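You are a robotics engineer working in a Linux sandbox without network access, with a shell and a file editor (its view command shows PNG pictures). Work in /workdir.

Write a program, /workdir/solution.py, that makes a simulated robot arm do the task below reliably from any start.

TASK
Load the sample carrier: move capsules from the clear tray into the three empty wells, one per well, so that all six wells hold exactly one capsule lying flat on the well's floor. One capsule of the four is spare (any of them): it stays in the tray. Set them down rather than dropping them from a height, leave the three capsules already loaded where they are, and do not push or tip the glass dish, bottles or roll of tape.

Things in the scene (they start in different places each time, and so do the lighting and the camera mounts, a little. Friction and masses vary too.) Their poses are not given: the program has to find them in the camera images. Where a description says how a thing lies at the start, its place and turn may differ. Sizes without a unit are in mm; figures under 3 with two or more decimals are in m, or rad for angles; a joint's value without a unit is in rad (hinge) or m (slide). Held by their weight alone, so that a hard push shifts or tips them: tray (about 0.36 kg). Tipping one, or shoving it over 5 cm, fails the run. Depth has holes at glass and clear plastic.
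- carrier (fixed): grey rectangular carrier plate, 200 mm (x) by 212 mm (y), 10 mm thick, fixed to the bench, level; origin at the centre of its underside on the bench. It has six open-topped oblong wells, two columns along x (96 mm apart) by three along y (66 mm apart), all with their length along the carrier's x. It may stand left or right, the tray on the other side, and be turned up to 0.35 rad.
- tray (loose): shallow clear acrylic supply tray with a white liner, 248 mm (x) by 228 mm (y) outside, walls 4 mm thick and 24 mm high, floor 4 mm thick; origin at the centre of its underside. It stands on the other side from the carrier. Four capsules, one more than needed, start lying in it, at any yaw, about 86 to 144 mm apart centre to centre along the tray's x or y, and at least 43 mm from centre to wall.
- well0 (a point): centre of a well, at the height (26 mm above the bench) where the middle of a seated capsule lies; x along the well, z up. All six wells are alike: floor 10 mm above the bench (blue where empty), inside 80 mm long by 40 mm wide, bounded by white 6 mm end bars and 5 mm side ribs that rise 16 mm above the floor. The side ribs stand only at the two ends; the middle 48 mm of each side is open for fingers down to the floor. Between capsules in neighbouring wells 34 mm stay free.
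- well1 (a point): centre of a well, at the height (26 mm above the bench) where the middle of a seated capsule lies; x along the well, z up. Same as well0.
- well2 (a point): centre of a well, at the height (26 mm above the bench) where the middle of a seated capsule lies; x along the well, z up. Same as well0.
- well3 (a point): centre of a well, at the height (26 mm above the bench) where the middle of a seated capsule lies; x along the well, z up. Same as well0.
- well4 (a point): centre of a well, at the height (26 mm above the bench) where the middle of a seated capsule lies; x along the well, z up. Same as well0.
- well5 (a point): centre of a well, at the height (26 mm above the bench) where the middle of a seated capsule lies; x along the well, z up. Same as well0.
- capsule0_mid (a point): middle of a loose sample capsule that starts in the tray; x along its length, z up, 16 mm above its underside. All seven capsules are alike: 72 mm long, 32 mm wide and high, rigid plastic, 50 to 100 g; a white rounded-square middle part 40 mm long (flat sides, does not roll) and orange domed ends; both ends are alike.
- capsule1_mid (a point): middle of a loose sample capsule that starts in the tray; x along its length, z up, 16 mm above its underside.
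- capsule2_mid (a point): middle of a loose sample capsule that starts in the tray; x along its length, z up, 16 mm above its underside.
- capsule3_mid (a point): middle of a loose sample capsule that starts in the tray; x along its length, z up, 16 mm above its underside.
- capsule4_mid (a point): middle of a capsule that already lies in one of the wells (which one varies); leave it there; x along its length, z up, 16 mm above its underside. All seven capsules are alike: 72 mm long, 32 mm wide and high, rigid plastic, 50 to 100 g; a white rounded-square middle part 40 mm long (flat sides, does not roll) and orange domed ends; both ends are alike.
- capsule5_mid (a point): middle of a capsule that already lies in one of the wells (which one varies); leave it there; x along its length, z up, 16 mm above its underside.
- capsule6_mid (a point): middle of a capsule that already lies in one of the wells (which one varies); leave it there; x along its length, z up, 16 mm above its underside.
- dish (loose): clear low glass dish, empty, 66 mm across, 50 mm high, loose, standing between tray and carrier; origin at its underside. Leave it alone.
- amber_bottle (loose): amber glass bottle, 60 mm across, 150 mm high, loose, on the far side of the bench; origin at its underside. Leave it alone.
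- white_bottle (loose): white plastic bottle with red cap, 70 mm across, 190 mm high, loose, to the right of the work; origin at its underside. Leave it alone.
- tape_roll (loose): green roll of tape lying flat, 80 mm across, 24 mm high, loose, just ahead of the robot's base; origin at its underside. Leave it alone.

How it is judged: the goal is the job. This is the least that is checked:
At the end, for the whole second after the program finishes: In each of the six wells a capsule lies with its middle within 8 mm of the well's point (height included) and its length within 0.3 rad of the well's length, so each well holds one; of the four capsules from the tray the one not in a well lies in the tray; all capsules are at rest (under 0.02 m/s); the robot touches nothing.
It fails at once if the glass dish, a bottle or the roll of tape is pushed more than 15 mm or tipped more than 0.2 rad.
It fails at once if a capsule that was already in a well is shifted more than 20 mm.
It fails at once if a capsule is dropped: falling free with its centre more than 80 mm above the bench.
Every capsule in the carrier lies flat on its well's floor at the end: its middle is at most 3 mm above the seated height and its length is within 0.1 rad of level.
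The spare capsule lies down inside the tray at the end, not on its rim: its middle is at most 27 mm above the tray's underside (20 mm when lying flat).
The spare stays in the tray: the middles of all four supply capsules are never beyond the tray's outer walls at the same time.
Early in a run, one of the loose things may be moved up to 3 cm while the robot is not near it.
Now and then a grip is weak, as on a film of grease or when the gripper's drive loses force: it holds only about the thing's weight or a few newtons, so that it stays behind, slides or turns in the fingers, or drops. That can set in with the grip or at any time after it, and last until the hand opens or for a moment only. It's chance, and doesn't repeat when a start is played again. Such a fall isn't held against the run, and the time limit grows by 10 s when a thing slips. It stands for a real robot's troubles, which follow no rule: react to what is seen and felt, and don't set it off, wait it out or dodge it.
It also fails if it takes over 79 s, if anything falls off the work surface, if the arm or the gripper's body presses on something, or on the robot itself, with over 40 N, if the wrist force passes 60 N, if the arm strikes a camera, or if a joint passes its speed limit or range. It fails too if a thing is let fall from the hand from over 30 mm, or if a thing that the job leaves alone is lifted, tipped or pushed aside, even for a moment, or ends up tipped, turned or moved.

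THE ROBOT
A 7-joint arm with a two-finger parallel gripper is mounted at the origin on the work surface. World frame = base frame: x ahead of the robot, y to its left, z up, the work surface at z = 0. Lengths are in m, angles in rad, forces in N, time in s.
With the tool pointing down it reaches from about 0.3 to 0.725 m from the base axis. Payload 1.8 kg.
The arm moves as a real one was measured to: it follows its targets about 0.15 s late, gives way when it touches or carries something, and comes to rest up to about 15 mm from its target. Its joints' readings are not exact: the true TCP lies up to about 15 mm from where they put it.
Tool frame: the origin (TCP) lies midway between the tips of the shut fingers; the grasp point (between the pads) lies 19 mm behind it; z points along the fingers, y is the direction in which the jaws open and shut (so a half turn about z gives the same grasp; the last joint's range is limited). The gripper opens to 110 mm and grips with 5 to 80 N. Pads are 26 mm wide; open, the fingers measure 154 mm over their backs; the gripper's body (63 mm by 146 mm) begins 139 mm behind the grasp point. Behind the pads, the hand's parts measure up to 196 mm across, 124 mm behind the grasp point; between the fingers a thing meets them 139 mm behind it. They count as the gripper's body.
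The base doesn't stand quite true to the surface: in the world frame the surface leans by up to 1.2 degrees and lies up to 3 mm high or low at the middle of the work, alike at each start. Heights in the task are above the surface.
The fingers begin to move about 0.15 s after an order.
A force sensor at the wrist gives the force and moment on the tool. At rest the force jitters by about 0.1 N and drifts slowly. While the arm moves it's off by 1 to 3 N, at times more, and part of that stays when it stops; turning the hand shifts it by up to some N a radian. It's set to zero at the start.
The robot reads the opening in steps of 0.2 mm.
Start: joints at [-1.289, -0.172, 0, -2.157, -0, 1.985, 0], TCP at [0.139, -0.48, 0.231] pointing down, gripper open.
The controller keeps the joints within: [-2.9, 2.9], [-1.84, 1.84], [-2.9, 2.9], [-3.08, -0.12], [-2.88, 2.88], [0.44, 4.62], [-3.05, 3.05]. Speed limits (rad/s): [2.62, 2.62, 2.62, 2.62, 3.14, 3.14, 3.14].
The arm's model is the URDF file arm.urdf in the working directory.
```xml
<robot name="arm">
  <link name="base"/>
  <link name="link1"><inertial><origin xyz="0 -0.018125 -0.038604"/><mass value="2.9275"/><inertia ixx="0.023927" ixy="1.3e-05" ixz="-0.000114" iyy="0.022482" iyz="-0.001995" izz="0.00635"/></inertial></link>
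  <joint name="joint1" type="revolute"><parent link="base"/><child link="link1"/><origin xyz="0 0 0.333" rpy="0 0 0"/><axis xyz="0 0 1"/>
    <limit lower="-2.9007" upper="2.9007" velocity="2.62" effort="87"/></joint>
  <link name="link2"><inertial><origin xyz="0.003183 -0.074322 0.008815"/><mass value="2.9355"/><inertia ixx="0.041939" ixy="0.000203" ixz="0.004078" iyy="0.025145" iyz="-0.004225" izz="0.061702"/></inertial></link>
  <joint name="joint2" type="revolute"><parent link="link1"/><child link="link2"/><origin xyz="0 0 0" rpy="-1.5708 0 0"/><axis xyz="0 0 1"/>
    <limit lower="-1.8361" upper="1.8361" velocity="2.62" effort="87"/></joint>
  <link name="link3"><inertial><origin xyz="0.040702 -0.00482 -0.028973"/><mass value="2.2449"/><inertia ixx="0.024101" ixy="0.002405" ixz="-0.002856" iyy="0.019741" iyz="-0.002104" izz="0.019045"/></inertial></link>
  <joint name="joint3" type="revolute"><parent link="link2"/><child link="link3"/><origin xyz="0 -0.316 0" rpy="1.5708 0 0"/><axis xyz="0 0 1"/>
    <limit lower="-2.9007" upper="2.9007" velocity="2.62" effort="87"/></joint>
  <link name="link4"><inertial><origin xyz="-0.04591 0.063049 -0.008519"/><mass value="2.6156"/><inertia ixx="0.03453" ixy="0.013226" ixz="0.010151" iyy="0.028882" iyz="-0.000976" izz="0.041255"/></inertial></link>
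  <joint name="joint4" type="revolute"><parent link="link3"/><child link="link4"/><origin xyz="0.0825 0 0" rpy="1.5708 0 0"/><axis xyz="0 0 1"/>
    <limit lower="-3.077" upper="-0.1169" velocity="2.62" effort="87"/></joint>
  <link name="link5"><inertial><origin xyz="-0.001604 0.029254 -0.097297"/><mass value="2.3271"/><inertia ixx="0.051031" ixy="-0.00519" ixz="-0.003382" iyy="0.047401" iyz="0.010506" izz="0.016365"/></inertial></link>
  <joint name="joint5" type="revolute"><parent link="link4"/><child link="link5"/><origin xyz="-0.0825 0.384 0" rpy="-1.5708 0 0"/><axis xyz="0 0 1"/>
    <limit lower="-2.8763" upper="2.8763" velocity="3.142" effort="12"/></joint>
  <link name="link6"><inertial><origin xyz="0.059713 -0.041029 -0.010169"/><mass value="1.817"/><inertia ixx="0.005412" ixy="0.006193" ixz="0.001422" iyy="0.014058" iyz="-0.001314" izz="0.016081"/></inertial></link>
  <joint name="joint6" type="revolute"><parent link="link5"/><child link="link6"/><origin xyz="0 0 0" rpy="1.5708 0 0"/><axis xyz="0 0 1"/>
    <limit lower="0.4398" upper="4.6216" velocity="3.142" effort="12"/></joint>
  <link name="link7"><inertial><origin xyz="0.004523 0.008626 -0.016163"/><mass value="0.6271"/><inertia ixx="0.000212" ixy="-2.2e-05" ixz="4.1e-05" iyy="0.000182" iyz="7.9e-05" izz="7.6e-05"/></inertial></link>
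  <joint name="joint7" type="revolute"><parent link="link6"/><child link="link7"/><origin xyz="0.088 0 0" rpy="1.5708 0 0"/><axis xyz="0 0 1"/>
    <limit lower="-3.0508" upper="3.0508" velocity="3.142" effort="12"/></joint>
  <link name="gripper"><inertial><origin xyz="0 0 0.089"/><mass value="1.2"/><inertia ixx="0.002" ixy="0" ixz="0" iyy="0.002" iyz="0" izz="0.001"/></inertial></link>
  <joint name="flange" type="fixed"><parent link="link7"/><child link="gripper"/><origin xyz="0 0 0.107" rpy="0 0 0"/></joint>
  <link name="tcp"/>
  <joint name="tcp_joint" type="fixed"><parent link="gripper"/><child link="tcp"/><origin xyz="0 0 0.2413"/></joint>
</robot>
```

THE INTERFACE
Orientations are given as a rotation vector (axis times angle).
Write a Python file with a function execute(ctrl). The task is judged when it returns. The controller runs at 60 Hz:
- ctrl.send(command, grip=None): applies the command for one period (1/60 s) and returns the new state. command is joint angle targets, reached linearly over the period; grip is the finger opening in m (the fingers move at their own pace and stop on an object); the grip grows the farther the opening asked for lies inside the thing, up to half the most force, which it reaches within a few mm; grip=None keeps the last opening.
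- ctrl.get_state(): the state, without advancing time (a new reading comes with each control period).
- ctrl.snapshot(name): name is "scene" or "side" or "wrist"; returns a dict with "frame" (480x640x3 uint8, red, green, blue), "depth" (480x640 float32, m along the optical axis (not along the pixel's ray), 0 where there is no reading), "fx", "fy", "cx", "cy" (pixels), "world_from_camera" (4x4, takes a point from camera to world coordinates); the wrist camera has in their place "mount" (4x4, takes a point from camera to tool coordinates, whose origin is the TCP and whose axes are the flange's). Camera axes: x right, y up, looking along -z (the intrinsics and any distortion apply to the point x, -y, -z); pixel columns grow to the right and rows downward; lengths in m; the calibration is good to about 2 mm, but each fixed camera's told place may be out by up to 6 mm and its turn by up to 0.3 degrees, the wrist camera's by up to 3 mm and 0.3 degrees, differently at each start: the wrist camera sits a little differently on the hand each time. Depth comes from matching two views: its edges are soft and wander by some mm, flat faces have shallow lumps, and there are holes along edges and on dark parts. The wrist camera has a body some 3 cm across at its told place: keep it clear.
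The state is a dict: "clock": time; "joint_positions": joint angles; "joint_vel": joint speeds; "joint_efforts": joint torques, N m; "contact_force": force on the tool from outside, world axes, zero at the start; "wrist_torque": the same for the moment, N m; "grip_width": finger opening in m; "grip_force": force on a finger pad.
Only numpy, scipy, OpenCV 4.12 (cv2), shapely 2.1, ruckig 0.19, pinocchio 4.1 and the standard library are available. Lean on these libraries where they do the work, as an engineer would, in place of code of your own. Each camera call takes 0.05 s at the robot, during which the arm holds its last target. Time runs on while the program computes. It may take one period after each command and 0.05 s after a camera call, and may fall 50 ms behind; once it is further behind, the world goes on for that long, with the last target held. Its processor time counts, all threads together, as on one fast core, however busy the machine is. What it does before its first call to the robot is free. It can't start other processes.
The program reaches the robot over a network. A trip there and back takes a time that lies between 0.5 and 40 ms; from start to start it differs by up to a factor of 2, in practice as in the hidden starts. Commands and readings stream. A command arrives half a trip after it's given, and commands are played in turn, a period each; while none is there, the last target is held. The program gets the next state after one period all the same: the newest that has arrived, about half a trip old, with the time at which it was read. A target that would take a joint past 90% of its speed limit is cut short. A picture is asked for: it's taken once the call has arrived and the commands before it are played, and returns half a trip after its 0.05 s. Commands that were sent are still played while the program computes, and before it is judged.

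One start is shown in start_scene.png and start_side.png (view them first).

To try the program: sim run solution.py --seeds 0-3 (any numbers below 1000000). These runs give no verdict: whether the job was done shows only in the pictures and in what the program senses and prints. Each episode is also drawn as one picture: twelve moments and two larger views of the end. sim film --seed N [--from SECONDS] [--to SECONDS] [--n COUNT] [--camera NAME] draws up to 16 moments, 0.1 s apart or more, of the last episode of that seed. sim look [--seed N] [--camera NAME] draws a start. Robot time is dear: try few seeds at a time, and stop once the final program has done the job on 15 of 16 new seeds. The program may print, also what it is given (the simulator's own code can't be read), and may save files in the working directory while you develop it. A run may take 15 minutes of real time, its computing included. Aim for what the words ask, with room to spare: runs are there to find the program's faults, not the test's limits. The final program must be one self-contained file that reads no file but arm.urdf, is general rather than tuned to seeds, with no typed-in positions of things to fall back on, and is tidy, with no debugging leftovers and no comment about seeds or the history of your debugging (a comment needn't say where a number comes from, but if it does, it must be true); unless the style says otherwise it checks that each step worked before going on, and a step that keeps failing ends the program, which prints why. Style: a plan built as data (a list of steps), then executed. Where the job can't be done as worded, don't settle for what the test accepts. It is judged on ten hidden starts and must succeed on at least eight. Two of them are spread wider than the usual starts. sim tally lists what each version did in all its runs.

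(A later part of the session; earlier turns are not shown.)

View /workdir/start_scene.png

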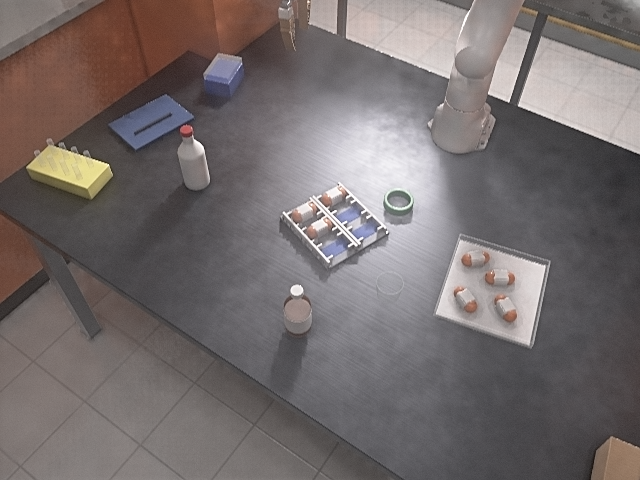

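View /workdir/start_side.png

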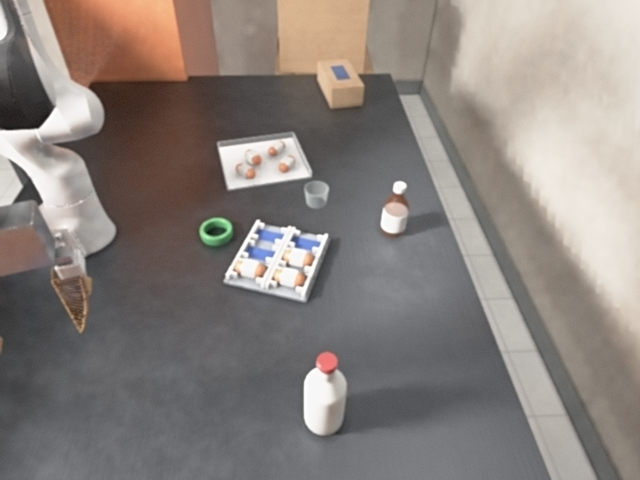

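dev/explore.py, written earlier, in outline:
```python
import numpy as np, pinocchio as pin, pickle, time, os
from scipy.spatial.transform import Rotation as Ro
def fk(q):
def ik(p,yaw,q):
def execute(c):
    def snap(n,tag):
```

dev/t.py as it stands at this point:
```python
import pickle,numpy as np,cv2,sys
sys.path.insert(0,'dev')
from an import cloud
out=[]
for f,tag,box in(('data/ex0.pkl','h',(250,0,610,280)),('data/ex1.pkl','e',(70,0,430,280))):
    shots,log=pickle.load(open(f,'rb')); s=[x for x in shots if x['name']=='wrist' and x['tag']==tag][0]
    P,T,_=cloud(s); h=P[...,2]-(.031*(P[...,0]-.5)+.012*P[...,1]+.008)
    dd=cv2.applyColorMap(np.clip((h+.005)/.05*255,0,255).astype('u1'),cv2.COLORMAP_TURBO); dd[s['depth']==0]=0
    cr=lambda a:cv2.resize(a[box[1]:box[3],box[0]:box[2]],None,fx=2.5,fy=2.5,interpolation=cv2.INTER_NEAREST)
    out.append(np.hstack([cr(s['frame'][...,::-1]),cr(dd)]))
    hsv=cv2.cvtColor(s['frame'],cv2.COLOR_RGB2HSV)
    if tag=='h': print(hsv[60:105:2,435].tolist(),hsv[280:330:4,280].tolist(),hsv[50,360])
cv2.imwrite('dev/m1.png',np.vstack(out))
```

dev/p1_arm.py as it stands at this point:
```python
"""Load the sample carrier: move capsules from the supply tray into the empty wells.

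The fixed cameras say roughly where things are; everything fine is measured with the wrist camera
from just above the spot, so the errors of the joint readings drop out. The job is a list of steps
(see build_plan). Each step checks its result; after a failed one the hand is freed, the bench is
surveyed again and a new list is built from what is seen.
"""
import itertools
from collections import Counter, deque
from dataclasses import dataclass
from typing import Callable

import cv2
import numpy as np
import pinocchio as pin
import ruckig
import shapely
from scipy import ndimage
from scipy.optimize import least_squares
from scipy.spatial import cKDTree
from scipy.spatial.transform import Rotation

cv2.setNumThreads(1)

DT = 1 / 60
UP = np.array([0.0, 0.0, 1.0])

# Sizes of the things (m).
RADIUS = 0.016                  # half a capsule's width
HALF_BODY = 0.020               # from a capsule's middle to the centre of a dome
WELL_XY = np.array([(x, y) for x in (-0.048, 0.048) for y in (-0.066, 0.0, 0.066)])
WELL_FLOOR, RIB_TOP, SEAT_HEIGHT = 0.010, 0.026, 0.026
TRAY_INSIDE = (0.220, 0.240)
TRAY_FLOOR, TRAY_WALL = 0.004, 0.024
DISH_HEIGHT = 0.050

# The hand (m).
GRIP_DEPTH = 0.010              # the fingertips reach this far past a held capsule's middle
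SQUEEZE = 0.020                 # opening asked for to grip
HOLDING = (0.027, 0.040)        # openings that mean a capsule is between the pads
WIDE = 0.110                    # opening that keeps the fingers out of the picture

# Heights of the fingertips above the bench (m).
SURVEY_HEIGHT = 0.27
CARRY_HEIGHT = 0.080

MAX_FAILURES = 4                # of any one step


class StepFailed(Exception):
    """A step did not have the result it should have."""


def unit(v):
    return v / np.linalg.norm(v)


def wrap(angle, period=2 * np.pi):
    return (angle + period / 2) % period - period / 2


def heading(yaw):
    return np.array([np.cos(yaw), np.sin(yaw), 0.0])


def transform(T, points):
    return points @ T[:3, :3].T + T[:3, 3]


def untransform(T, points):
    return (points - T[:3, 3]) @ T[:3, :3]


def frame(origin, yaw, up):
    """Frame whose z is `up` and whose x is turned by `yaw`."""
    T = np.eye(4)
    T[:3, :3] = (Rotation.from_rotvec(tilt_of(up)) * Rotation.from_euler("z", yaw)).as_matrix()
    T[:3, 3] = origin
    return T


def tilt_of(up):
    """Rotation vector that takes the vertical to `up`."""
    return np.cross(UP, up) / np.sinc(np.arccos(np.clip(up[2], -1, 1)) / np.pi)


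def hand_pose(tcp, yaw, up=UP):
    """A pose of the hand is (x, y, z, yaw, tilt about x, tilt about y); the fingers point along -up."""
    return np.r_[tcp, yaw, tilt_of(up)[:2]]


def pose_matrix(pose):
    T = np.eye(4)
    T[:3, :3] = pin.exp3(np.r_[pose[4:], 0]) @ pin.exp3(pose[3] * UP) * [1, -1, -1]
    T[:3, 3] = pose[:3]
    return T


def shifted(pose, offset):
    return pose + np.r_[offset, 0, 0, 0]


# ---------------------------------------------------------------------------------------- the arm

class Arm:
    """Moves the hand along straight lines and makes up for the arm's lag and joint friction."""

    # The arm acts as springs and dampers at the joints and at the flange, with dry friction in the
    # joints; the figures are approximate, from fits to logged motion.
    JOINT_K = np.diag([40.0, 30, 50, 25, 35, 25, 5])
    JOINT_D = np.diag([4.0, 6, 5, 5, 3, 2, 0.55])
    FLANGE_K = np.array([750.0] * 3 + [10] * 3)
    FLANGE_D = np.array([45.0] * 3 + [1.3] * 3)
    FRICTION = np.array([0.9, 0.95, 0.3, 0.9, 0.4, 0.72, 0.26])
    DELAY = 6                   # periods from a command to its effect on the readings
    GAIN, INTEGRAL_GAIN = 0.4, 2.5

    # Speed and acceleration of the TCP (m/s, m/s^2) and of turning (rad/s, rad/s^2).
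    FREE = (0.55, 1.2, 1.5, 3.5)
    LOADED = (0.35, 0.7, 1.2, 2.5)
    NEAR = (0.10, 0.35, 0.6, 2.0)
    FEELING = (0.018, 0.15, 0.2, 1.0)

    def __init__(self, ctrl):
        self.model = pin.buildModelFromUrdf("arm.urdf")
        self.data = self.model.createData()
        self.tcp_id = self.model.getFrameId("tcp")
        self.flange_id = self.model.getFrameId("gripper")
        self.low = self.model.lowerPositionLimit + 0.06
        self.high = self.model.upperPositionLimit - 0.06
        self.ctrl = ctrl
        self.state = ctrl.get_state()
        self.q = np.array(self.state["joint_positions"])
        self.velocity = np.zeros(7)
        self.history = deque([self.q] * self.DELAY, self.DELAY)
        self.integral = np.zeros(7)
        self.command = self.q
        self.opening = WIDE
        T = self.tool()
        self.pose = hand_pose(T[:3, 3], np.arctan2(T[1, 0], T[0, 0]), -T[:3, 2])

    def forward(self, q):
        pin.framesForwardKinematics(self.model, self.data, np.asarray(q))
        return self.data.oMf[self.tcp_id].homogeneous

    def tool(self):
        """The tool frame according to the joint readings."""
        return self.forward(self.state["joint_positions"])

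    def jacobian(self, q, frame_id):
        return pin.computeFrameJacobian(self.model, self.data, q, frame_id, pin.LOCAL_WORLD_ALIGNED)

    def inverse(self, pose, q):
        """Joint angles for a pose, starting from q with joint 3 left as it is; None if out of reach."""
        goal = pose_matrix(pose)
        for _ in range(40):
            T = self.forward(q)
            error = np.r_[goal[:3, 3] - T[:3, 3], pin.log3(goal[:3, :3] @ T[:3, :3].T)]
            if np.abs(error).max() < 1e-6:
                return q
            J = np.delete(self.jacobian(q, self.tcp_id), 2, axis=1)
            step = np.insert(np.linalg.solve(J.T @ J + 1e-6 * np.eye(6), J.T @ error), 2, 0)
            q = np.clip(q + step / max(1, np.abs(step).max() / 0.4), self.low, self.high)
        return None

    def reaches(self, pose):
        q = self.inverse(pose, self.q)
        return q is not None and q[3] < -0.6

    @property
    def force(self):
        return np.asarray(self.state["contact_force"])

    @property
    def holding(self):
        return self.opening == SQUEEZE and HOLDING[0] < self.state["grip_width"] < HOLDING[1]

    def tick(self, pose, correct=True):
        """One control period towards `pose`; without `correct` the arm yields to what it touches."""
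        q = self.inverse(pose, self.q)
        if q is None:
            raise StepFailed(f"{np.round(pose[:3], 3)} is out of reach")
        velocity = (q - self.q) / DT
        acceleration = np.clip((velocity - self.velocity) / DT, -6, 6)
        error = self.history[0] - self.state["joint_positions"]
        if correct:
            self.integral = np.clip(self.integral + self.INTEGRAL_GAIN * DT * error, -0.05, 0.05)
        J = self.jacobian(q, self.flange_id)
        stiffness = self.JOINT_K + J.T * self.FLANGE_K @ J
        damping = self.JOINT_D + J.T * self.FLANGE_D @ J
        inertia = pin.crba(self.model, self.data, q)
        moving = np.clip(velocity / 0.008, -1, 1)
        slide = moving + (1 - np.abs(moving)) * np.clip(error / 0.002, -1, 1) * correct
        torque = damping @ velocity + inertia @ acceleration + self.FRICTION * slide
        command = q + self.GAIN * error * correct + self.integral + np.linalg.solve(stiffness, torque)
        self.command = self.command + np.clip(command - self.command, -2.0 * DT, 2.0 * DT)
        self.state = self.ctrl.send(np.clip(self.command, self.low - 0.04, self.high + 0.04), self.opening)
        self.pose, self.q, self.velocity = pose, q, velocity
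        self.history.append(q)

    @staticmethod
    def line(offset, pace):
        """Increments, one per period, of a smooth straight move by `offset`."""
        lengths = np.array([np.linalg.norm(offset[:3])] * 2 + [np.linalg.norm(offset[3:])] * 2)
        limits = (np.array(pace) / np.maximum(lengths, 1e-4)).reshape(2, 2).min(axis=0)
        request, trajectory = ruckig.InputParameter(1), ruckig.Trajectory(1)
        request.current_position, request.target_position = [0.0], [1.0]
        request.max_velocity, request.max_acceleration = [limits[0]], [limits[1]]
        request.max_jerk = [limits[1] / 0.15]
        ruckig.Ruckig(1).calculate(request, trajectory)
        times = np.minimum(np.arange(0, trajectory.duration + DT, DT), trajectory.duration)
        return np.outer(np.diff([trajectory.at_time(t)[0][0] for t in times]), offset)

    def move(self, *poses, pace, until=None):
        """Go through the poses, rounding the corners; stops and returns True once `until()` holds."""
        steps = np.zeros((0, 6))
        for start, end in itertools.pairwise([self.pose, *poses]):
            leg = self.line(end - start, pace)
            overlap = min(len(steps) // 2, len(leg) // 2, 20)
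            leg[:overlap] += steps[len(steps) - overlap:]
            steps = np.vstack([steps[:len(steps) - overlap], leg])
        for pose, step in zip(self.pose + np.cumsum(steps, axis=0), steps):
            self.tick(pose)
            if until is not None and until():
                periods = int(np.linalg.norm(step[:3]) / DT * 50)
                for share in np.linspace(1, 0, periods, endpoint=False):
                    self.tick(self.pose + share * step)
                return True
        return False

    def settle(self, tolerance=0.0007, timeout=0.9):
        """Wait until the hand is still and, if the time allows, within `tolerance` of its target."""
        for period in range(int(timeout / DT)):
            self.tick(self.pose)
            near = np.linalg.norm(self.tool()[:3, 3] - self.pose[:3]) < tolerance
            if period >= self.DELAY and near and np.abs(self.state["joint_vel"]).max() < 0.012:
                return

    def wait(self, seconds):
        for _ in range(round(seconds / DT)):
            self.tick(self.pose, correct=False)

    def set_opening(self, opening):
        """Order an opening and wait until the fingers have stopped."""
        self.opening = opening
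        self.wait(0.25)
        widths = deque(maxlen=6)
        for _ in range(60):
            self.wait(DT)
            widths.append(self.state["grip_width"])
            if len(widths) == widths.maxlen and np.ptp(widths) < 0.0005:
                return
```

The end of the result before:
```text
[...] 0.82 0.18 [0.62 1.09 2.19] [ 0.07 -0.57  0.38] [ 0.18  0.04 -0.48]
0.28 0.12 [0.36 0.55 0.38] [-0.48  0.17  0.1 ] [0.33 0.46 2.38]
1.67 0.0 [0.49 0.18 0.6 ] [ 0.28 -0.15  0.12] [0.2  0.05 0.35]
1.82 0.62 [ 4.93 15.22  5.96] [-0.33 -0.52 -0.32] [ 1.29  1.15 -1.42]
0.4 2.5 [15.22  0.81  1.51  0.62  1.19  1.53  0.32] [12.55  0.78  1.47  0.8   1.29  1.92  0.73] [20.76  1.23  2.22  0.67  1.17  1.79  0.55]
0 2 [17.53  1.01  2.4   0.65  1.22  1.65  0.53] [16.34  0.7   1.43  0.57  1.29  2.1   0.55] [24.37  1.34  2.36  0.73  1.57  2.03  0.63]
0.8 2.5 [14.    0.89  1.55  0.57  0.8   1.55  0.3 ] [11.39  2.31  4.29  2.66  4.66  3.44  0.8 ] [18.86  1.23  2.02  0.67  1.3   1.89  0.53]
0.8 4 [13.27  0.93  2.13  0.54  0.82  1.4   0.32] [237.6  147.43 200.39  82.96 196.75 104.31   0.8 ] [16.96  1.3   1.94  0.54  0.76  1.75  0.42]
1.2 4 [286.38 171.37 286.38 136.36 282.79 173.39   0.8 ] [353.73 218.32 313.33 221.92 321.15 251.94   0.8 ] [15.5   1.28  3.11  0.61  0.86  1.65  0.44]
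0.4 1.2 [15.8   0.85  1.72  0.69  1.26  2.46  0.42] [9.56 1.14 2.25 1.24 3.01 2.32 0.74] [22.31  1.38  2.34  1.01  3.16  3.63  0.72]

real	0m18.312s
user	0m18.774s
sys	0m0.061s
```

```bash
cd /workdir; sed -i 's/GAIN, INTEGRAL_GAIN = 0.4, 2.5/GAIN, INTEGRAL_GAIN = 0.3, 2.4/; s/^CARRY_HEIGHT = .*/CARRY_HEIGHT = 0.068/' dev/p1_arm.py
cat > dev/p2_see.py <<'E'


def hand_extent(rise, opening):
    """Half sizes of the hand along the tool's x and y, at `rise` behind the fingertips."""
    return (np.interp(rise, [0.085, 0.095], [0.013, 0.032]),
            opening / 2 + np.interp(rise, [0, 0.085, 0.095], [0.006, 0.034, 0.050]))


def hand_clearance(pose, opening, balls):
    """Least distance from the space that the hand takes up to balls given as rows (x, y, z, radius)."""
    x, y, z = untransform(pose_matrix(pose), balls[:, :3]).T
    half_x, half_y = hand_extent(balls[:, 3] - z, opening)
    gaps = np.stack([np.abs(x) - half_x, np.abs(y) - half_y, z])
    distance = np.linalg.norm(np.maximum(gaps, 0), axis=0) + np.minimum(gaps.max(axis=0), 0)
    return np.min(distance - balls[:, 3])


# ----------------------------------------------------------------------------------------- seeing

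class View:
    """One picture, with each pixel's point in the world and its height above the bench."""

    def __init__(self, shot, camera, tool=None, opening=None):
        self.camera, self.tool, self.eye = camera, tool, camera[:3, 3]
        self.focal = np.array([shot["fx"], -shot["fy"]])
        self.centre = np.array([shot["cx"], shot["cy"]])
        self.rgb, self.depth = np.ascontiguousarray(shot["frame"]), shot["depth"]
        self.hsv = cv2.cvtColor(self.rgb, cv2.COLOR_RGB2HSV)
        rows, columns = self.depth.shape
        local = np.dstack([self.depth * ((np.arange(columns) - shot["cx"]) / shot["fx"]).astype("f4"),
                           self.depth * ((shot["cy"] - np.arange(rows)) / shot["fy"]).astype("f4")[:, None],
                           -self.depth])
        self.points = cv2.transform(local, camera[:3])
        self.hand = np.zeros(self.depth.shape, bool) if tool is None else self.hand_mask(opening)
        self.valid = (self.depth > 0) & ~self.hand
        self.up, self.level = self.fit_bench()
        self.height = self.points @ self.up.astype("f4") - self.level

    def project(self, points):
        local = untransform(self.camera, points)
        return local[..., :2] / -local[..., 2:] * self.focal + self.centre

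    def rays(self, pixels):
        rays = np.c_[(pixels - self.centre) / self.focal, -np.ones(len(pixels))] @ self.camera[:3, :3].T
        return rays / np.linalg.norm(rays, axis=1, keepdims=True)

    def sample(self, image, points, order=0):
        """The image's values where the points fall; zero outside the picture."""
        pixels = self.project(points)
        return ndimage.map_coordinates(image, [pixels[..., 1], pixels[..., 0]], order=order)

    def sees(self, points, slack):
        """Which points are in the picture with nothing more than `slack` in front of them."""
        depth = -untransform(self.camera, points)[..., 2]
        return self.sample(self.valid, points) & (self.sample(self.depth, points) > depth - slack)

    def height_of(self, points):
        return points @ self.up - self.level

    def at_height(self, point, height):
        """The point moved square to the bench until it is `height` above it."""
        return point + (height - self.height_of(point)) * self.up

    def hand_mask(self, opening):
        mask = cv2.dilate(((self.depth > 0) & (self.depth < 0.15)).astype("u1"), np.ones((5, 5)))
        for side in (-1, 1):
            corners = [(x, side * y, -rise) for rise in (-0.002, 0.085) for x in (-0.0145, 0.0145)
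                       for y in (opening / 2 - 0.001, hand_extent(rise, opening)[1] + 0.002)]
            pixels = np.round(self.project(transform(self.tool, np.array(corners)))).astype("i4")
            cv2.fillConvexPoly(mask, cv2.convexHull(pixels), 1)
        return mask > 0

    def fit_bench(self):
        """Normal and offset of the lowest large plane."""
        points = self.points[::9, ::9][self.valid[::9, ::9]].astype(float)
        points = points[(np.abs(points[:, 2]) < 0.05) & (np.linalg.norm(points, axis=1) < 0.95)]
        if len(points) < 200:
            raise StepFailed("the bench is not in view")
        A, z = np.c_[points[:, :2], np.ones(len(points))], points[:, 2]
        picks = np.random.default_rng(0).integers(len(points), size=(150, 3))
        planes = (np.linalg.pinv(A[picks]) @ z[picks, None])[..., 0]
        above = z - planes @ A.T
        band = 0.0015 if self.tool is not None else 0.003
        plane = planes[np.argmax((np.abs(above) < band).sum(1) - 4 * (above < -2 * band).sum(1))]
        for _ in range(3):
            on = np.abs(z - A @ plane) < band
            plane = np.linalg.lstsq(A[on], z[on], rcond=None)[0]
        up = unit(np.r_[-plane[:2], 1])
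        return up, plane[2] * up[2]

    def orange(self):
        mask = cv2.inRange(self.hsv, (2, 62, 60), (20, 255, 255)) > 0
        return mask & ~self.hand

    def blue(self):
        mask = cv2.inRange(self.hsv, (104, 65, 35), (128, 255, 255)) > 0
        return mask & self.valid & (np.abs(self.height - WELL_FLOOR) < 0.008)

    def holes(self):
        """Where there is no depth, specks left out."""
        return cv2.medianBlur((self.depth == 0).astype("u1"), 3) > 0


@dataclass(eq=False)
class Capsule:
    centre: np.ndarray
    yaw: float
    slope: float                # how steeply the end that `yaw` points to rises from the bench
    height: float               # of its middle above the bench
    up: np.ndarray              # the bench's normal in the view that it was seen in

    @property
    def axis(self):
        level = unit(heading(self.yaw) - self.up * (heading(self.yaw) @ self.up))
        return np.cos(self.slope) * level + np.sin(self.slope) * self.up

    def balls(self):
        return np.c_[self.centre + np.outer(np.linspace(-HALF_BODY, HALF_BODY, 5), self.axis), [RADIUS] * 5]


def find_domes(view):
    """Rough centre and outline pixels of every orange dome."""
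    mask = cv2.morphologyEx(view.orange().astype("u1"), cv2.MORPH_OPEN, np.ones((3, 3)))
    mask[(view.depth > 0) & (view.height < 0.002)] &= cv2.dilate(
        (mask.astype(bool) & view.valid & (view.height > 0.012)).astype("u1"),
        np.ones((7, 7)))[(view.depth > 0) & (view.height < 0.002)]
    cut_off = cv2.dilate(view.hand.astype("u1"), np.ones((5, 5)))
    cut_off[[0, -1]] = cut_off[:, [0, -1]] = 1
    domes = []
    for contour in cv2.findContours(mask, cv2.RETR_EXTERNAL, cv2.CHAIN_APPROX_NONE)[0]:
        x, y, w, h = cv2.boundingRect(contour)
        box = np.s_[y:y + h, x:x + w]
        inside = cv2.drawContours(np.zeros((h, w), "u1"), [contour], 0, 1, -1, offset=(-x, -y)) > 0
        inside &= view.valid[box] & (view.height[box] > 0.008) & (view.height[box] < 0.13)
        if inside.sum() < 20:
            continue
        points = view.points[box][inside]
        share = inside.sum() * (np.median(view.depth[box][inside]) / view.focal[0]) ** 2 / (np.pi * RADIUS ** 2)
        if not 0.06 < share < 2.5:
            continue
        outline = contour[:, 0][cut_off[contour[:, 0, 1], contour[:, 0, 0]] == 0]
        middles = [np.median(points, axis=0)]
        if np.ptp(points @ np.linalg.eigh(np.cov(points.T))[1][:, -1]) > 2.9 * RADIUS and share > 0.7:
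            middles = cv2.kmeans(points, 2, None, (cv2.TERM_CRITERIA_MAX_ITER, 10, 0), 2, cv2.KMEANS_PP_CENTERS)[2]
        domes += [(middle + 0.6 * RADIUS * unit(middle - view.eye), view.rays(outline)) for middle in middles]
    return domes


def fit_capsule(view, front, back):
    """Fit a capsule to the outlines of two domes and the depth of its flat top; (capsule, misfit) or None."""
    def unpack(p):
        return Capsule(p[:3], p[3], p[4], view.height_of(p[:3]), view.up)

    def from_dome(capsule, rays, ends):
        centres = capsule.centre + np.outer(ends * HALF_BODY, capsule.axis) - view.eye
        return rays * np.sum(rays * centres, axis=1, keepdims=True) - centres

    def residuals(p):
        capsule = unpack(p)
        normal = unit(view.up - capsule.axis * (capsule.axis @ view.up))
        return np.r_[np.linalg.norm(from_dome(capsule, rays, ends), axis=1) - p[5],
                     (top - capsule.centre) @ normal - RADIUS, 2 * (p[5] - RADIUS)]

    span = unit(front[0] - back[0])
    p = np.r_[(front[0] + back[0]) / 2, np.arctan2(span[1], span[0]), np.arcsin(span @ view.up), RADIUS]
    all_rays = np.vstack([front[1], back[1]])
    all_ends = np.r_[np.ones(len(front[1])), -np.ones(len(back[1]))]
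    patch = np.array(list(itertools.product(np.linspace(-0.014, 0.014, 12), np.linspace(-0.006, 0.006, 4))))
    for scale in (0.002, 0.0007):
        capsule = unpack(p)
        offsets = from_dome(capsule, all_rays, all_ends)
        outer = (offsets @ capsule.axis * all_ends > 0.002) & (np.linalg.norm(offsets, axis=1) < 1.6 * RADIUS)
        rays, ends = all_rays[outer], all_ends[outer]
        side = unit(np.cross(view.up, capsule.axis))
        spots = capsule.centre + patch @ [capsule.axis, side] + RADIUS * np.cross(capsule.axis, side)
        u, v = np.round(view.project(spots[view.sample(view.valid, spots)])).astype(int).T
        top = view.points[v, u]
        if len(rays) < 20 or len(top) < 15:
            return None
        result = least_squares(residuals, p, loss="soft_l1", f_scale=scale, x_scale=[1, 1, 1, 40, 40, 1],
                               ftol=1e-3, max_nfev=15)
        p = result.x
    misfit = max(np.median(np.abs(part)) for part in np.split(result.fun[:-1], [len(rays)]))
    return (unpack(p), misfit) if misfit < 0.0025 and abs(p[5] - RADIUS) < 0.0025 else None


def find_capsules(view, near=None):
    """The capsules in a wrist view, or only those around the point `near`."""
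    domes = [dome for dome in find_domes(view) if near is None or np.linalg.norm(dome[0] - near) < 0.065]
    orange = view.orange()
    fits = []
    for i, j in itertools.combinations(range(len(domes)), 2):
        a, b = domes[i][0], domes[j][0]
        between = a + np.outer(np.linspace(0.35, 0.65, 7), b - a) + 0.8 * RADIUS * view.up
        if 0.034 < np.linalg.norm(a - b) < 0.066 and view.sample(orange, between).mean() < 0.5:
            if fit := fit_capsule(view, domes[i], domes[j]):
                fits.append((fit[1], i, j, fit[0]))
    capsules, used = [], set()
    for _, i, j, capsule in sorted(fits, key=lambda fit: fit[0]):
        if not {i, j} & used:
            used |= {i, j}
            capsules.append(capsule)
    return capsules


def rib_edges():
    """Points along the top edges of the carrier's bars and ribs, and their outward normals."""
    rows = []
    for (x, y), end, side in itertools.product(WELL_XY, (-1, 1), (-1, 1)):
        rows += [(x + end * (0.043 + side * 0.003), y + along, end * side, 0)
                 for along in np.linspace(-0.016, 0.016, 6)]
        rows += [(x + end * along, y + side * (0.0225 + face * 0.0025), 0, side * face)
                 for along in np.linspace(0.026, 0.035, 4) for face in (-1, 1)]
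    rows = np.array(rows)
    return np.c_[rows[:, :2], [RIB_TOP] * len(rows)], np.c_[rows[:, 2:], np.zeros(len(rows))]


EDGE_POINTS, EDGE_NORMALS = rib_edges()


@dataclass
class Carrier:
    origin: np.ndarray
    yaw: float
    up: np.ndarray

    @property
    def frame(self):
        return frame(self.origin, self.yaw, self.up)

    def seat(self, well):
        return transform(self.frame, np.r_[WELL_XY[well], SEAT_HEIGHT])

    def covers(self, points, margin=0.0):
        return np.all(np.abs(untransform(self.frame, points)[..., :2]) < np.add([0.100, 0.106], margin), axis=-1)

    def seats(self, capsule, well):
        """Whether the capsule lies flat on the floor of this well."""
        offset = untransform(self.frame, capsule.centre) - np.r_[WELL_XY[well], SEAT_HEIGHT]
        return (np.linalg.norm(offset[:2]) < 0.0075 and abs(offset[2]) < 0.003
                and abs(capsule.slope) < 0.09 and abs(wrap(capsule.yaw - self.yaw, np.pi)) < 0.28)


def guess_carrier(view, capsules, around):
    """Lay the grid of wells over the blue floors and the capsules."""
    blue = cv2.morphologyEx(view.blue().astype("u1"), cv2.MORPH_CLOSE, np.ones((3, 3))) > 0
    labels, count = ndimage.label(blue)
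    patches = [view.points[(labels == i) & view.valid]
               for i in np.flatnonzero(np.bincount(labels.ravel()) > 150)[1:]]
    marks = [patch.mean(axis=0) for patch in patches] + [capsule.centre for capsule in capsules]
    marks = np.array([view.at_height(mark, 0) for mark in marks if np.linalg.norm(mark - around) < 0.2])
    if len(marks) < 4:
        raise StepFailed("the carrier's wells are not in view")
    best = (0, None)
    for yaw in np.arange(-0.7, 0.7, 0.02):
        grid = transform(frame(0, yaw, view.up), np.c_[WELL_XY, np.zeros(6)])
        origins = (marks[:, None] - grid).reshape(-1, 3)
        weights = np.exp(-np.sum((origins[:, None] - origins) ** 2, axis=-1) / 0.008 ** 2)
        votes = weights[np.argmax(weights.sum(axis=1))]
        if votes.sum() > best[0]:
            best = (votes.sum(), Carrier(votes @ origins / votes.sum(), yaw, view.up))
    return best[1]


def refine_carrier(view, carrier):
    """Fit the carrier to those top edges of its white bars and ribs that stand out against the floor."""
    grey = view.rgb.min(axis=2).astype("f4")
    origin, yaw = view.at_height(carrier.origin, 0), carrier.yaw
    for reach in (None, 0.003, 0.002):
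        T = frame(origin, yaw, view.up)
        points, normals = transform(T, EDGE_POINTS), EDGE_NORMALS @ T[:3, :3].T
        use = (np.sum(normals * (view.eye - points), axis=1) < 0.008) & view.sees(points, 0.022)
        use &= view.sees(points + 0.003 * normals, 0.022)
        points, normals = points[use], normals[use]
        if min(np.abs(EDGE_NORMALS[use]).sum(axis=0)[:2]) < 15:
            raise StepFailed("too little of the carrier is in view")
        if reach is None:
            shifts = np.array(list(itertools.product(np.arange(-0.007, 0.0071, 0.001), repeat=2))) @ T[:3, :2].T
            spots = points + shifts[:, None]
            contrast = view.sample(grey, spots - 0.0015 * normals) - view.sample(grey, spots + 0.0015 * normals)
            origin = origin + shifts[np.argmax(np.clip(contrast, -60, 60).sum(axis=1))]
            continue
        offsets = np.arange(-reach, reach + 1e-6, 0.0002)
        profile = view.sample(grey, points[:, None] + offsets[:, None] * normals[:, None], order=1)
        fall = -ndimage.gaussian_filter1d(profile, 2, axis=1, order=1, mode="nearest")
        peak = fall.argmax(axis=1)
        found = (peak > 0) & (peak < len(offsets) - 1) & (fall.max(axis=1) > 2)
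        A = np.c_[normals @ T[:3, :2], np.cross(points - origin, normals) @ view.up][found]
        measured = offsets[peak][found]
        result = least_squares(lambda p: A @ p - measured, np.zeros(3), jac=lambda p: A,
                               loss="cauchy", f_scale=0.0005, x_scale=[0.001, 0.001, 0.01])
        origin, yaw = origin + T[:3, :2] @ result.x[:2], yaw + result.x[2]
    if np.sum(np.abs(result.fun) < 0.001) < 0.45 * len(points):
        raise StepFailed("the carrier does not match the picture")
    return Carrier(origin, yaw, view.up)


@dataclass
class Tray:
    frame: np.ndarray
    inside: shapely.Polygon     # its floor, in its own frame

    def covers(self, points, margin=0.0):
        return shapely.contains_xy(self.inside.buffer(margin), *untransform(self.frame, points).T[:2])

    def holds(self, capsule):
        return bool(self.covers(capsule.centre)) and capsule.height < TRAY_FLOOR + RADIUS + 0.005

    def balls(self):
        rim = shapely.get_coordinates(self.inside.buffer(0.002, join_style="mitre").exterior.segmentize(0.004))
        return np.c_[transform(self.frame, np.c_[rim, [TRAY_WALL - 0.002] * len(rim)]), [0.002] * len(rim)]


def find_tray(view):
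    """The tray's floor: the largest patch a little above the bench. Also says if it is seen whole."""
    raised = view.valid & (view.height > TRAY_FLOOR / 2) & (view.height < TRAY_FLOOR + 0.004)
    labels, count = ndimage.label(cv2.erode(cv2.medianBlur(raised.astype("u1"), 5), np.ones((3, 3))))
    if count == 0:
        raise StepFailed("the tray is not in view")
    floor = (labels == 1 + np.argmax(np.bincount(labels.ravel())[1:])).astype("u1")
    outline = np.vstack(cv2.findContours(cv2.dilate(floor, np.ones((3, 3))), cv2.RETR_EXTERNAL,
                                         cv2.CHAIN_APPROX_SIMPLE)[0])[:, 0]
    rays = view.rays(outline)
    points = view.eye + rays * ((TRAY_FLOOR - view.height_of(view.eye)) / (rays @ view.up))[:, None]
    centre, size, angle = cv2.minAreaRect(points[:, :2].astype("f4") * 1000)
    size = np.array(size) / 1000
    whole = np.abs(np.sort(size) - TRAY_INSIDE).max() < 0.015
    origin = view.at_height(np.r_[np.array(centre) / 1000, points[:, 2].mean()], 0)
    return Tray(frame(origin, np.radians(angle), view.up), shapely.box(*-size / 2, *size / 2)), whole


def within_reach(points):
    distance = np.linalg.norm(points[..., :2], axis=-1)
    return (points[..., 0] > 0.15) & (distance > 0.22) & (distance < 0.80)


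def dome_points(view):
    """Points on orange domes in a fixed camera's view."""
    points = view.points[view.orange() & view.valid & (view.hsv[..., 1] > 80)
                         & (view.height > 0.012) & (view.height < 0.08)]
    return points[within_reach(points)]


def find_places(view):
    """Rough centres of the carrier and the tray from a fixed camera."""
    domes, floors = dome_points(view), view.points[view.blue()]
    if len(domes) > 30 and len(floors) > 30:
        floors = floors[cKDTree(domes).query(floors, distance_upper_bound=0.1)[0] < 0.1]
    if len(domes) <= 30 or len(floors) <= 30:
        raise StepFailed("no capsules or no empty wells are in view")
    carrier = np.median(floors, axis=0)
    for _ in range(3):
        groups = [group[np.linalg.norm(group - carrier, axis=1) < 0.15] for group in (domes, floors)]
        carrier = np.mean([group.mean(axis=0) for group in groups if len(group)], axis=0)
    supply = domes[np.linalg.norm(domes - carrier, axis=1) > 0.16]
    if len(supply) < 15:
        raise StepFailed("no supply of capsules is in view")
    return carrier, np.percentile(supply, [5, 95], axis=0).mean(axis=0)


def find_obstacles(views):
    """Points (x, y, height) on whatever stands on the bench. Glass is where no camera has depth."""
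    found = []
    for view in views:
        solid = view.valid & (view.height > 0.016) & (view.height < 0.21)
        solid = cv2.erode(solid.astype("u1"), np.ones((2, 2))) > 0
        found.append(np.c_[view.points[solid][:, :2], view.height[solid]])
    x, y = np.meshgrid(np.arange(0.2, 0.95, 0.006), np.arange(-0.6, 0.6, 0.006))
    holes = [cv2.morphologyEx(view.holes().astype("u1"), cv2.MORPH_CLOSE, np.ones((9, 9))) for view in views]
    for height in (DISH_HEIGHT, 2 * DISH_HEIGHT):
        glass = np.ones(x.shape, "u1")
        for view, hole in zip(views, holes):
            z = (view.level + height - 0.01 - view.up[0] * x - view.up[1] * y) / view.up[2]
            glass &= view.sample(hole, np.dstack([x, y, z]))
        glass = cv2.morphologyEx(glass, cv2.MORPH_OPEN, np.ones((5, 5))) > 0
        found.append(np.c_[x[glass], y[glass], [height] * glass.sum()])
    points = np.vstack(found)
    points = points[(points[:, 0] > 0.2) & (np.linalg.norm(points[:, :2], axis=1) < 0.95)]
    return np.unique(np.round(points / 0.005), axis=0) * 0.005


def finger_offset(view, opening):
    """How far along the tool's y the wrist camera sees the middle of the open fingers."""
    x, y, z = untransform(view.tool, view.points[view.hand & (view.depth > 0)]).T
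    pads = (np.abs(x) < 0.006) & (z > -0.07) & (z < -0.015) & (np.abs(np.abs(y) - opening / 2) < 0.008)
    sides = [y[pads & (side * y > 0)] for side in (-1, 1)]
    if min(map(len, sides)) < 30:
        raise StepFailed("the fingers are not in the wrist camera's view")
    return np.mean([np.median(side) for side in sides])
E
cat > dev/tsee.py <<'E'
import sys,pickle,time; sys.path.insert(0,'dev')
exec(open('dev/p1_arm.py').read()+open('dev/p2_see.py').read())
from explore import fk
np.set_printoptions(precision=1,suppress=True,linewidth=170)
ims=[]
for f in('data/ex0.pkl','data/ex1.pkl'):
    shots,_=pickle.load(open(f,'rb')); print(f)
    t=time.process_time(); vs=[View(s,s['world_from_camera']) for s in shots[:2]]; car,tr=find_places(vs[0]); ob=find_obstacles(vs); print(car*1e3,tr*1e3,len(ob),time.process_time()-t)
    im=np.zeros((700,800,3),'u1')
    for p in ob[np.argsort(ob[:,2])]: cv2.circle(im,(int(400-p[1]*600),int(650-p[0]*600)),1,(255,int(p[2]*1200),0 if abs(p[2]-.05)>1e-4 else 255),-1)
    ims.append(im)
    for s in shots:
        if s['name']!='wrist': continue
        T=fk(s['state']['joint_positions']); t0=time.process_time(); v=View(s,T@s['mount'],T,s['state']['grip_width']); t1=time.process_time()
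        cs=find_capsules(v); t2=time.process_time()
        print(s['tag'],v.up*1e3,'t',round(t1-t0,3),round(t2-t1,3), 'fo',round(finger_offset(v,.1105)*1e3,2) if s['state']['grip_width']>.1 else '')
        C=None
        try:
            g=guess_carrier(v,cs,car); C=refine_carrier(v,g); print('   carrier',C.origin*1e3,round(C.yaw,4),(C.origin-g.origin)*1e3,round(g.yaw,2),round(time.process_time()-t2,3))
        except StepFailed as e: print('  ',e)
        try:
            t=time.process_time();y,w=find_tray(v); print('   tray',y.frame[:3,3]*1e3,np.array(y.inside.bounds[2:])*2e3,w,round(time.process_time()-t,3))
        except StepFailed as e: print('  ',e)
        for c in sorted(cs,key=lambda c:c.centre[1]+c.centre[0]/3): print('      ',c.centre*1e3,round(wrap(c.yaw,np.pi),3),round(c.slope,3),round(c.height*1e3,1),untransform(C.frame,c.centre)*1e3 if C and C.covers(c.centre) else '')
cv2.imwrite('dev/m1.png',np.hstack(ims))
E
OMP_NUM_THREADS=1 python3 dev/tsee.py
```

View /workdir/dev/m1.png

```text
data/ex0.pkl
[532.1 108.3  10.7] [ 564.4 -324.9    4.1] 6344 0.058606574999999994
start [ -0.7  14.  999.9] t 0.019 0.008 fo -1.1
   the carrier's wells are not in view
   tray [ 463.9 -332.6   -4.5] [ 95.7 214.8] False 0.003
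a [-23.    9.2 999.7] t 0.01 0.109 fo -1.12
   carrier [544.7  93.    1.7] -0.3054 [-0.2  0.1 -0. ] -0.3 0.032
   tray [ 560.6 -338.     6. ] [219.2 239.3] True 0.003
       [ 496.4 -360.7   24.6] 0.692 -0.039 19.8 
       [ 585.9 -389.4   27. ] -0.852 0.025 19.9 
       [ 559.9 -296.5   25.9] -1.045 0.005 20.3 
       [ 639.1 -315.6   28. ] -1.297 -0.028 20.3 
       [498.2 106.7  26.8] -0.266 0.044 26.3 [-47.9  -1.   26.3]
       [589.7  78.2  29.2] -0.296 0.006 26.3 [48.  -0.6 26.3]
       [518.  170.1  26.6] -0.262 0.023 26.2 [-48.1  65.4  26.2]
b [-23.8   7.9 999.7] t 0.01 0.085 fo -1.11
   the carrier's wells are not in view
   tray [ 560.9 -335.1    6.2] [219.3 239.4] True 0.003
       [ 496.9 -357.9   24.8] 0.686 -0.018 20.0 
       [ 586.5 -386.5   27.1] -0.846 -0.02 19.9 
       [ 560.1 -293.7   25.9] -1.045 0.01 20.0 
       [ 641.5 -313.1   28. ] -1.214 -0.001 20.0 
c [-29.6  -0.5 999.6] t 0.006 0.122 fo -0.95
   carrier [544.7  97.4   7.2] -0.3058 [-0.5  0.6 -0. ] -0.3 0.031
   tray [ 559.9 -336.9    7.4] [213.  239.2] True 0.003
       [ 496.9 -355.8   25.6] 0.662 0.021 20.1 
       [ 586.1 -380.7   28.5] -0.762 0.095 20.3 
       [ 560.1 -292.2   27.1] -1.046 0.013 19.6 
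       [ 639.  -311.2   29.9] -1.317 -0.004 20.1 
       [497.8 111.4  31.6] -0.292 -0.015 25.7 [-48.2  -0.6  25.7]
       [590.   82.1  34.7] -0.297 0.008 26.2 [48.5 -0.7 26.2]
       [517.6 174.2  32.7] -0.279 -0.027 26.3 [-48.3  65.2  26.3]
d [-31.9  -9.9 999.4] t 0.006 0.039 fo -1.0
   carrier [543.7 100.4   9.2] -0.3051 [ 0.3 -0.5  0. ] -0.3 0.031
   tray [ 505.9 -219.6    4.9] [97.5 42.9] False 0.003
       [496.  115.7  33.8] -0.282 -0.003 25.9 [-49.4   0.7  25.9]
       [587.   86.3  36.5] -0.313 -0.029 26.0 [46.3  0.  26. ]
       [515.3 179.3  35.2] -0.269 -0.057 26.0 [-50.1  67.2  26. ]
e [-31.8 -10.5 999.4] t 0.006 0.04 fo -1.16
   carrier [542.1 102.5   9.2] -0.3014 [-0. -0. -0.] -0.3 0.031
   tray [632.7 187.1  13. ] [8.1 3.6] False 0.003
       [494.2 117.2  33.6] -0.285 0.017 25.7 [-49.5   0.3  25.7]
       [585.9  88.1  36.6] -0.308 0.011 26.1 [46.9 -0.2 26.1]
       [513.8 180.5  35.2] -0.286 0.026 26.0 [-49.4  66.7  26. ]
f [-33.  -13.1 999.4] t 0.006 0.038 fo 
   carrier [542.4 101.3   9.2] -0.3003 [-2.8  0.8 -0.1] -0.28 0.024
   tray [361.5  12.1   2. ] [ 6.1 25.6] False 0.003
       [586.2  87.2  36.6] -0.267 -0.028 26.1 [46.8  0.1 26.1]
       [514.3 179.   35.4] -0.286 0.0 26.1 [-49.1  66.5  26.1]
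g [-28.7 -10.9 999.5] t 0.006 0.044 fo 
   carrier [543.2 104.1   8.9] -0.3031 [0.3 0.2 0. ] -0.3 0.027
   tray [345.4 -51.8   1.5] [ 8.9 38.9] False 0.003
       [495.9 118.1  33.6] -0.285 -0.011 25.9 [-48.7  -0.3  25.9]
       [587.7  89.3  36. ] -0.279 -0.032 26.0 [47.6 -0.4 26. ]
       [515.2 181.4  34.9] -0.273 0.007 26.0 [-49.1  65.8  26. ]
h [-31.2 -11.1 999.5] t 0.006 0.048 fo 
   carrier [541.2 103.6   9.1] -0.3004 [ 0.7 -0.3  0. ] -0.28 0.028
   tray [339.  -48.    1.1] [15.7 50.9] False 0.003
       [493.6 118.3  34. ] -0.283 -0.016 26.2 [-49.1   0.5  26.2]
       [585.1  89.5  36.7] -0.295 -0.02 26.4 [46.8  0.  26.4]
       [513.1 181.7  35. ] -0.273 0.005 25.9 [-49.3  66.8  25.9]
i [-31.  -11.3 999.5] t 0.007 0.035 fo 
   carrier [542.  102.9   9.2] -0.3019 [ 0.1 -0.1  0. ] -0.3 0.028
   tray [341.5 -53.7   1.2] [ 8.4 25.3] False 0.003
       [494.1 117.6  33.9] -0.286 0.008 26.0 [-49.4   0.3  26. ]
       [585.8  88.5  36.7] -0.305 -0.015 26.3 [46.8 -0.2 26.3]
       [513.4 181.2  35.1] -0.276 -0.045 25.9 [-49.9  66.8  25.9]
j [-24.7   6.6 999.7] t 0.005 0.082 fo 
   the carrier's wells are not in view
   tray [ 561.2 -334.7    6.1] [219.3 239.4] True 0.003
       [ 497.  -357.3   24.8] 0.682 0.018 20.1 
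       [ 586.5 -385.9   27.4] -0.847 -0.009 20.3 
       [ 560.3 -293.2   25.8] -1.042 -0.01 19.9 
       [ 639.6 -312.2   28. ] -1.299 -0.01 20.0 
data/ex1.pkl
[ 504.8 -209.1   16.5] [505.  258.9  27.2] 6399 0.032979725000000126
start [ -3.4  11.3 999.9] t 0.006 0.006 fo -3.62
   the carrier's wells are not in view
   tray [ 414.6 -338.2    2.2] [10.9 63.9] False 0.003
a [-22.1   5.7 999.7] t 0.005 0.048 fo -3.58
   carrier [ 491.4 -227.3    9.3] 0.2978 [-0.1 -0.5  0. ] 0.3 0.031
   tray [509.4 194.1   7.3] [ 84.8 236.8] False 0.003
       [ 464.  -302.7   34.9] 0.301 -0.007 25.8 [-47.8 -64.4  25.8]
       [ 444.7 -240.4   33.9] 0.322 -0.048 25.6 [-48.    0.8  25.6]
       [ 536.2 -211.8   35.6] 0.315 0.035 25.5 [47.9  1.3 25.5]
b [-22.6   4.5 999.7] t 0.004 0.05 fo -3.69
   carrier [ 491.6 -225.     8.2] 0.3009 [-0.2 -0.6 -0. ] 0.3 0.031
   tray [ 549.2 -319.     9.9] [14.8  2.9] False 0.003
       [ 464.3 -300.9   33.7] 0.324 -0.03 25.8 [-48.1 -64.7  25.8]
       [ 445.2 -238.    32.8] 0.31 0.022 25.6 [-47.7   1.   25.6]
       [ 536.4 -209.5   34.8] 0.304 -0.014 25.6 [47.9  1.3 25.6]
c [-27.7  -3.9 999.6] t 0.005 0.115 fo -3.51
   carrier [ 492.5 -221.3   10.6] 0.2986 [ 0.2 -0.3  0. ] 0.3 0.029
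   tray [514.4 255.4  13.1] [211.4 236.7] True 0.003
       [ 465. -297.   35.] 0.331 -0.037 25.5 [-47.8 -64.4  25.5]
       [ 445.9 -234.3   34.8] 0.315 0.015 25.5 [-47.7   1.1  25.5]
       [ 537.  -206.    37.9] 0.319 -0.02 25.9 [47.8  1.4 25.9]
       [428.3 219.5  30.5] -1.335 0.023 19.9 
       [576.2 194.8  34.2] 0.932 0.003 19.6 
       [482.  287.3  31.8] -0.474 -0.031 19.5 
       [573.7 298.8  34.8] -1.512 -0.018 19.9 
d [-30.1 -13.5 999.5] t 0.004 0.068 fo -3.63
   the carrier's wells are not in view
   tray [513.1 258.9  15.8] [216.9 236.8] True 0.003
       [ 536.3 -200.5   36.2] 0.273 0.019 25.9 
       [426.4 227.2  32.6] -1.337 0.018 19.8 
       [574.9 201.5  36.5] 0.926 -0.031 19.7 
       [480.3 294.8  35.1] -0.44 0.018 19.8 
       [572.4 306.9  38. ] -1.519 -0.027 19.8 
e [-30.  -13.6 999.5] t 0.004 0.052 fo -3.65
   the carrier's wells are not in view
   tray [511.3 260.3  14.6] [217.1 236.9] True 0.003
       [424.7 228.4  31.2] -1.318 -0.01 19.7 
       [573.4 203.1  35.4] 0.926 0.02 19.8 
       [478.7 295.8  34. ] -0.435 0.008 20.0 
       [570.6 308.2  36.6] -1.52 -0.001 19.6 
f [-29.3 -13.1 999.5] t 0.004 0.052 fo 
   the carrier's wells are not in view
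   tray [507.7 258.3  14.7] [217.2 236.9] True 0.003
       [421.6 226.2  31.3] -1.336 -0.027 19.6 
       [570.2 201.   35.5] 0.928 0.006 19.8 
       [475.1 294.2  33.8] -0.429 0.017 19.6 
       [567.4 306.6  36.8] -1.513 0.023 19.8 
g [-31.1 -13.6 999.4] t 0.005 0.04 fo 
   the carrier's wells are not in view
   tray [514.7 257.6  14.6] [217.1 236.9] True 0.003
       [576.7 200.3  35.4] 0.935 0.051 19.6 
       [572.  305.9  37.3] -1.423 0.041 20.2 
h [-29.7 -14.9 999.4] t 0.004 0.054 fo 
   the carrier's wells are not in view
   tray [510.5 261.   14. ] [217.2 237. ] True 0.003
       [572.8 203.8  34.8] 0.928 -0.0 19.7 
       [477.9 296.4  33.4] -0.449 -0.012 19.8 
       [569.7 308.7  36.3] -1.508 -0.005 19.7 
i [-29.7 -14.8 999.5] t 0.004 0.043 fo 
   the carrier's wells are not in view
   tray [511.3 260.6  14.8] [217.1 236.9] True 0.003
       [423.7 226.6  31.4] -1.254 -0.007 19.7 
       [573.5 203.3  35.3] 0.932 -0.008 19.6 
       [478.5 296.3  34. ] -0.442 -0.007 19.7 
       [570.6 308.3  37.3] -1.511 0.017 20.0 
j [-23.    3.4 999.7] t 0.005 0.042 fo 
   carrier [ 491.8 -224.5    8.3] 0.3012 [-0.3 -0.4 -0. ] 0.3 0.026
   tray [ 564.2 -313.1   10.3] [7.5 2.9] False 0.003
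       [ 464.6 -300.5   33.9] 0.319 -0.008 25.9 [-48.  -64.8  25.9]
       [ 536.5 -209.    34.9] 0.313 0.022 25.6 [47.9  1.3 25.6]
```

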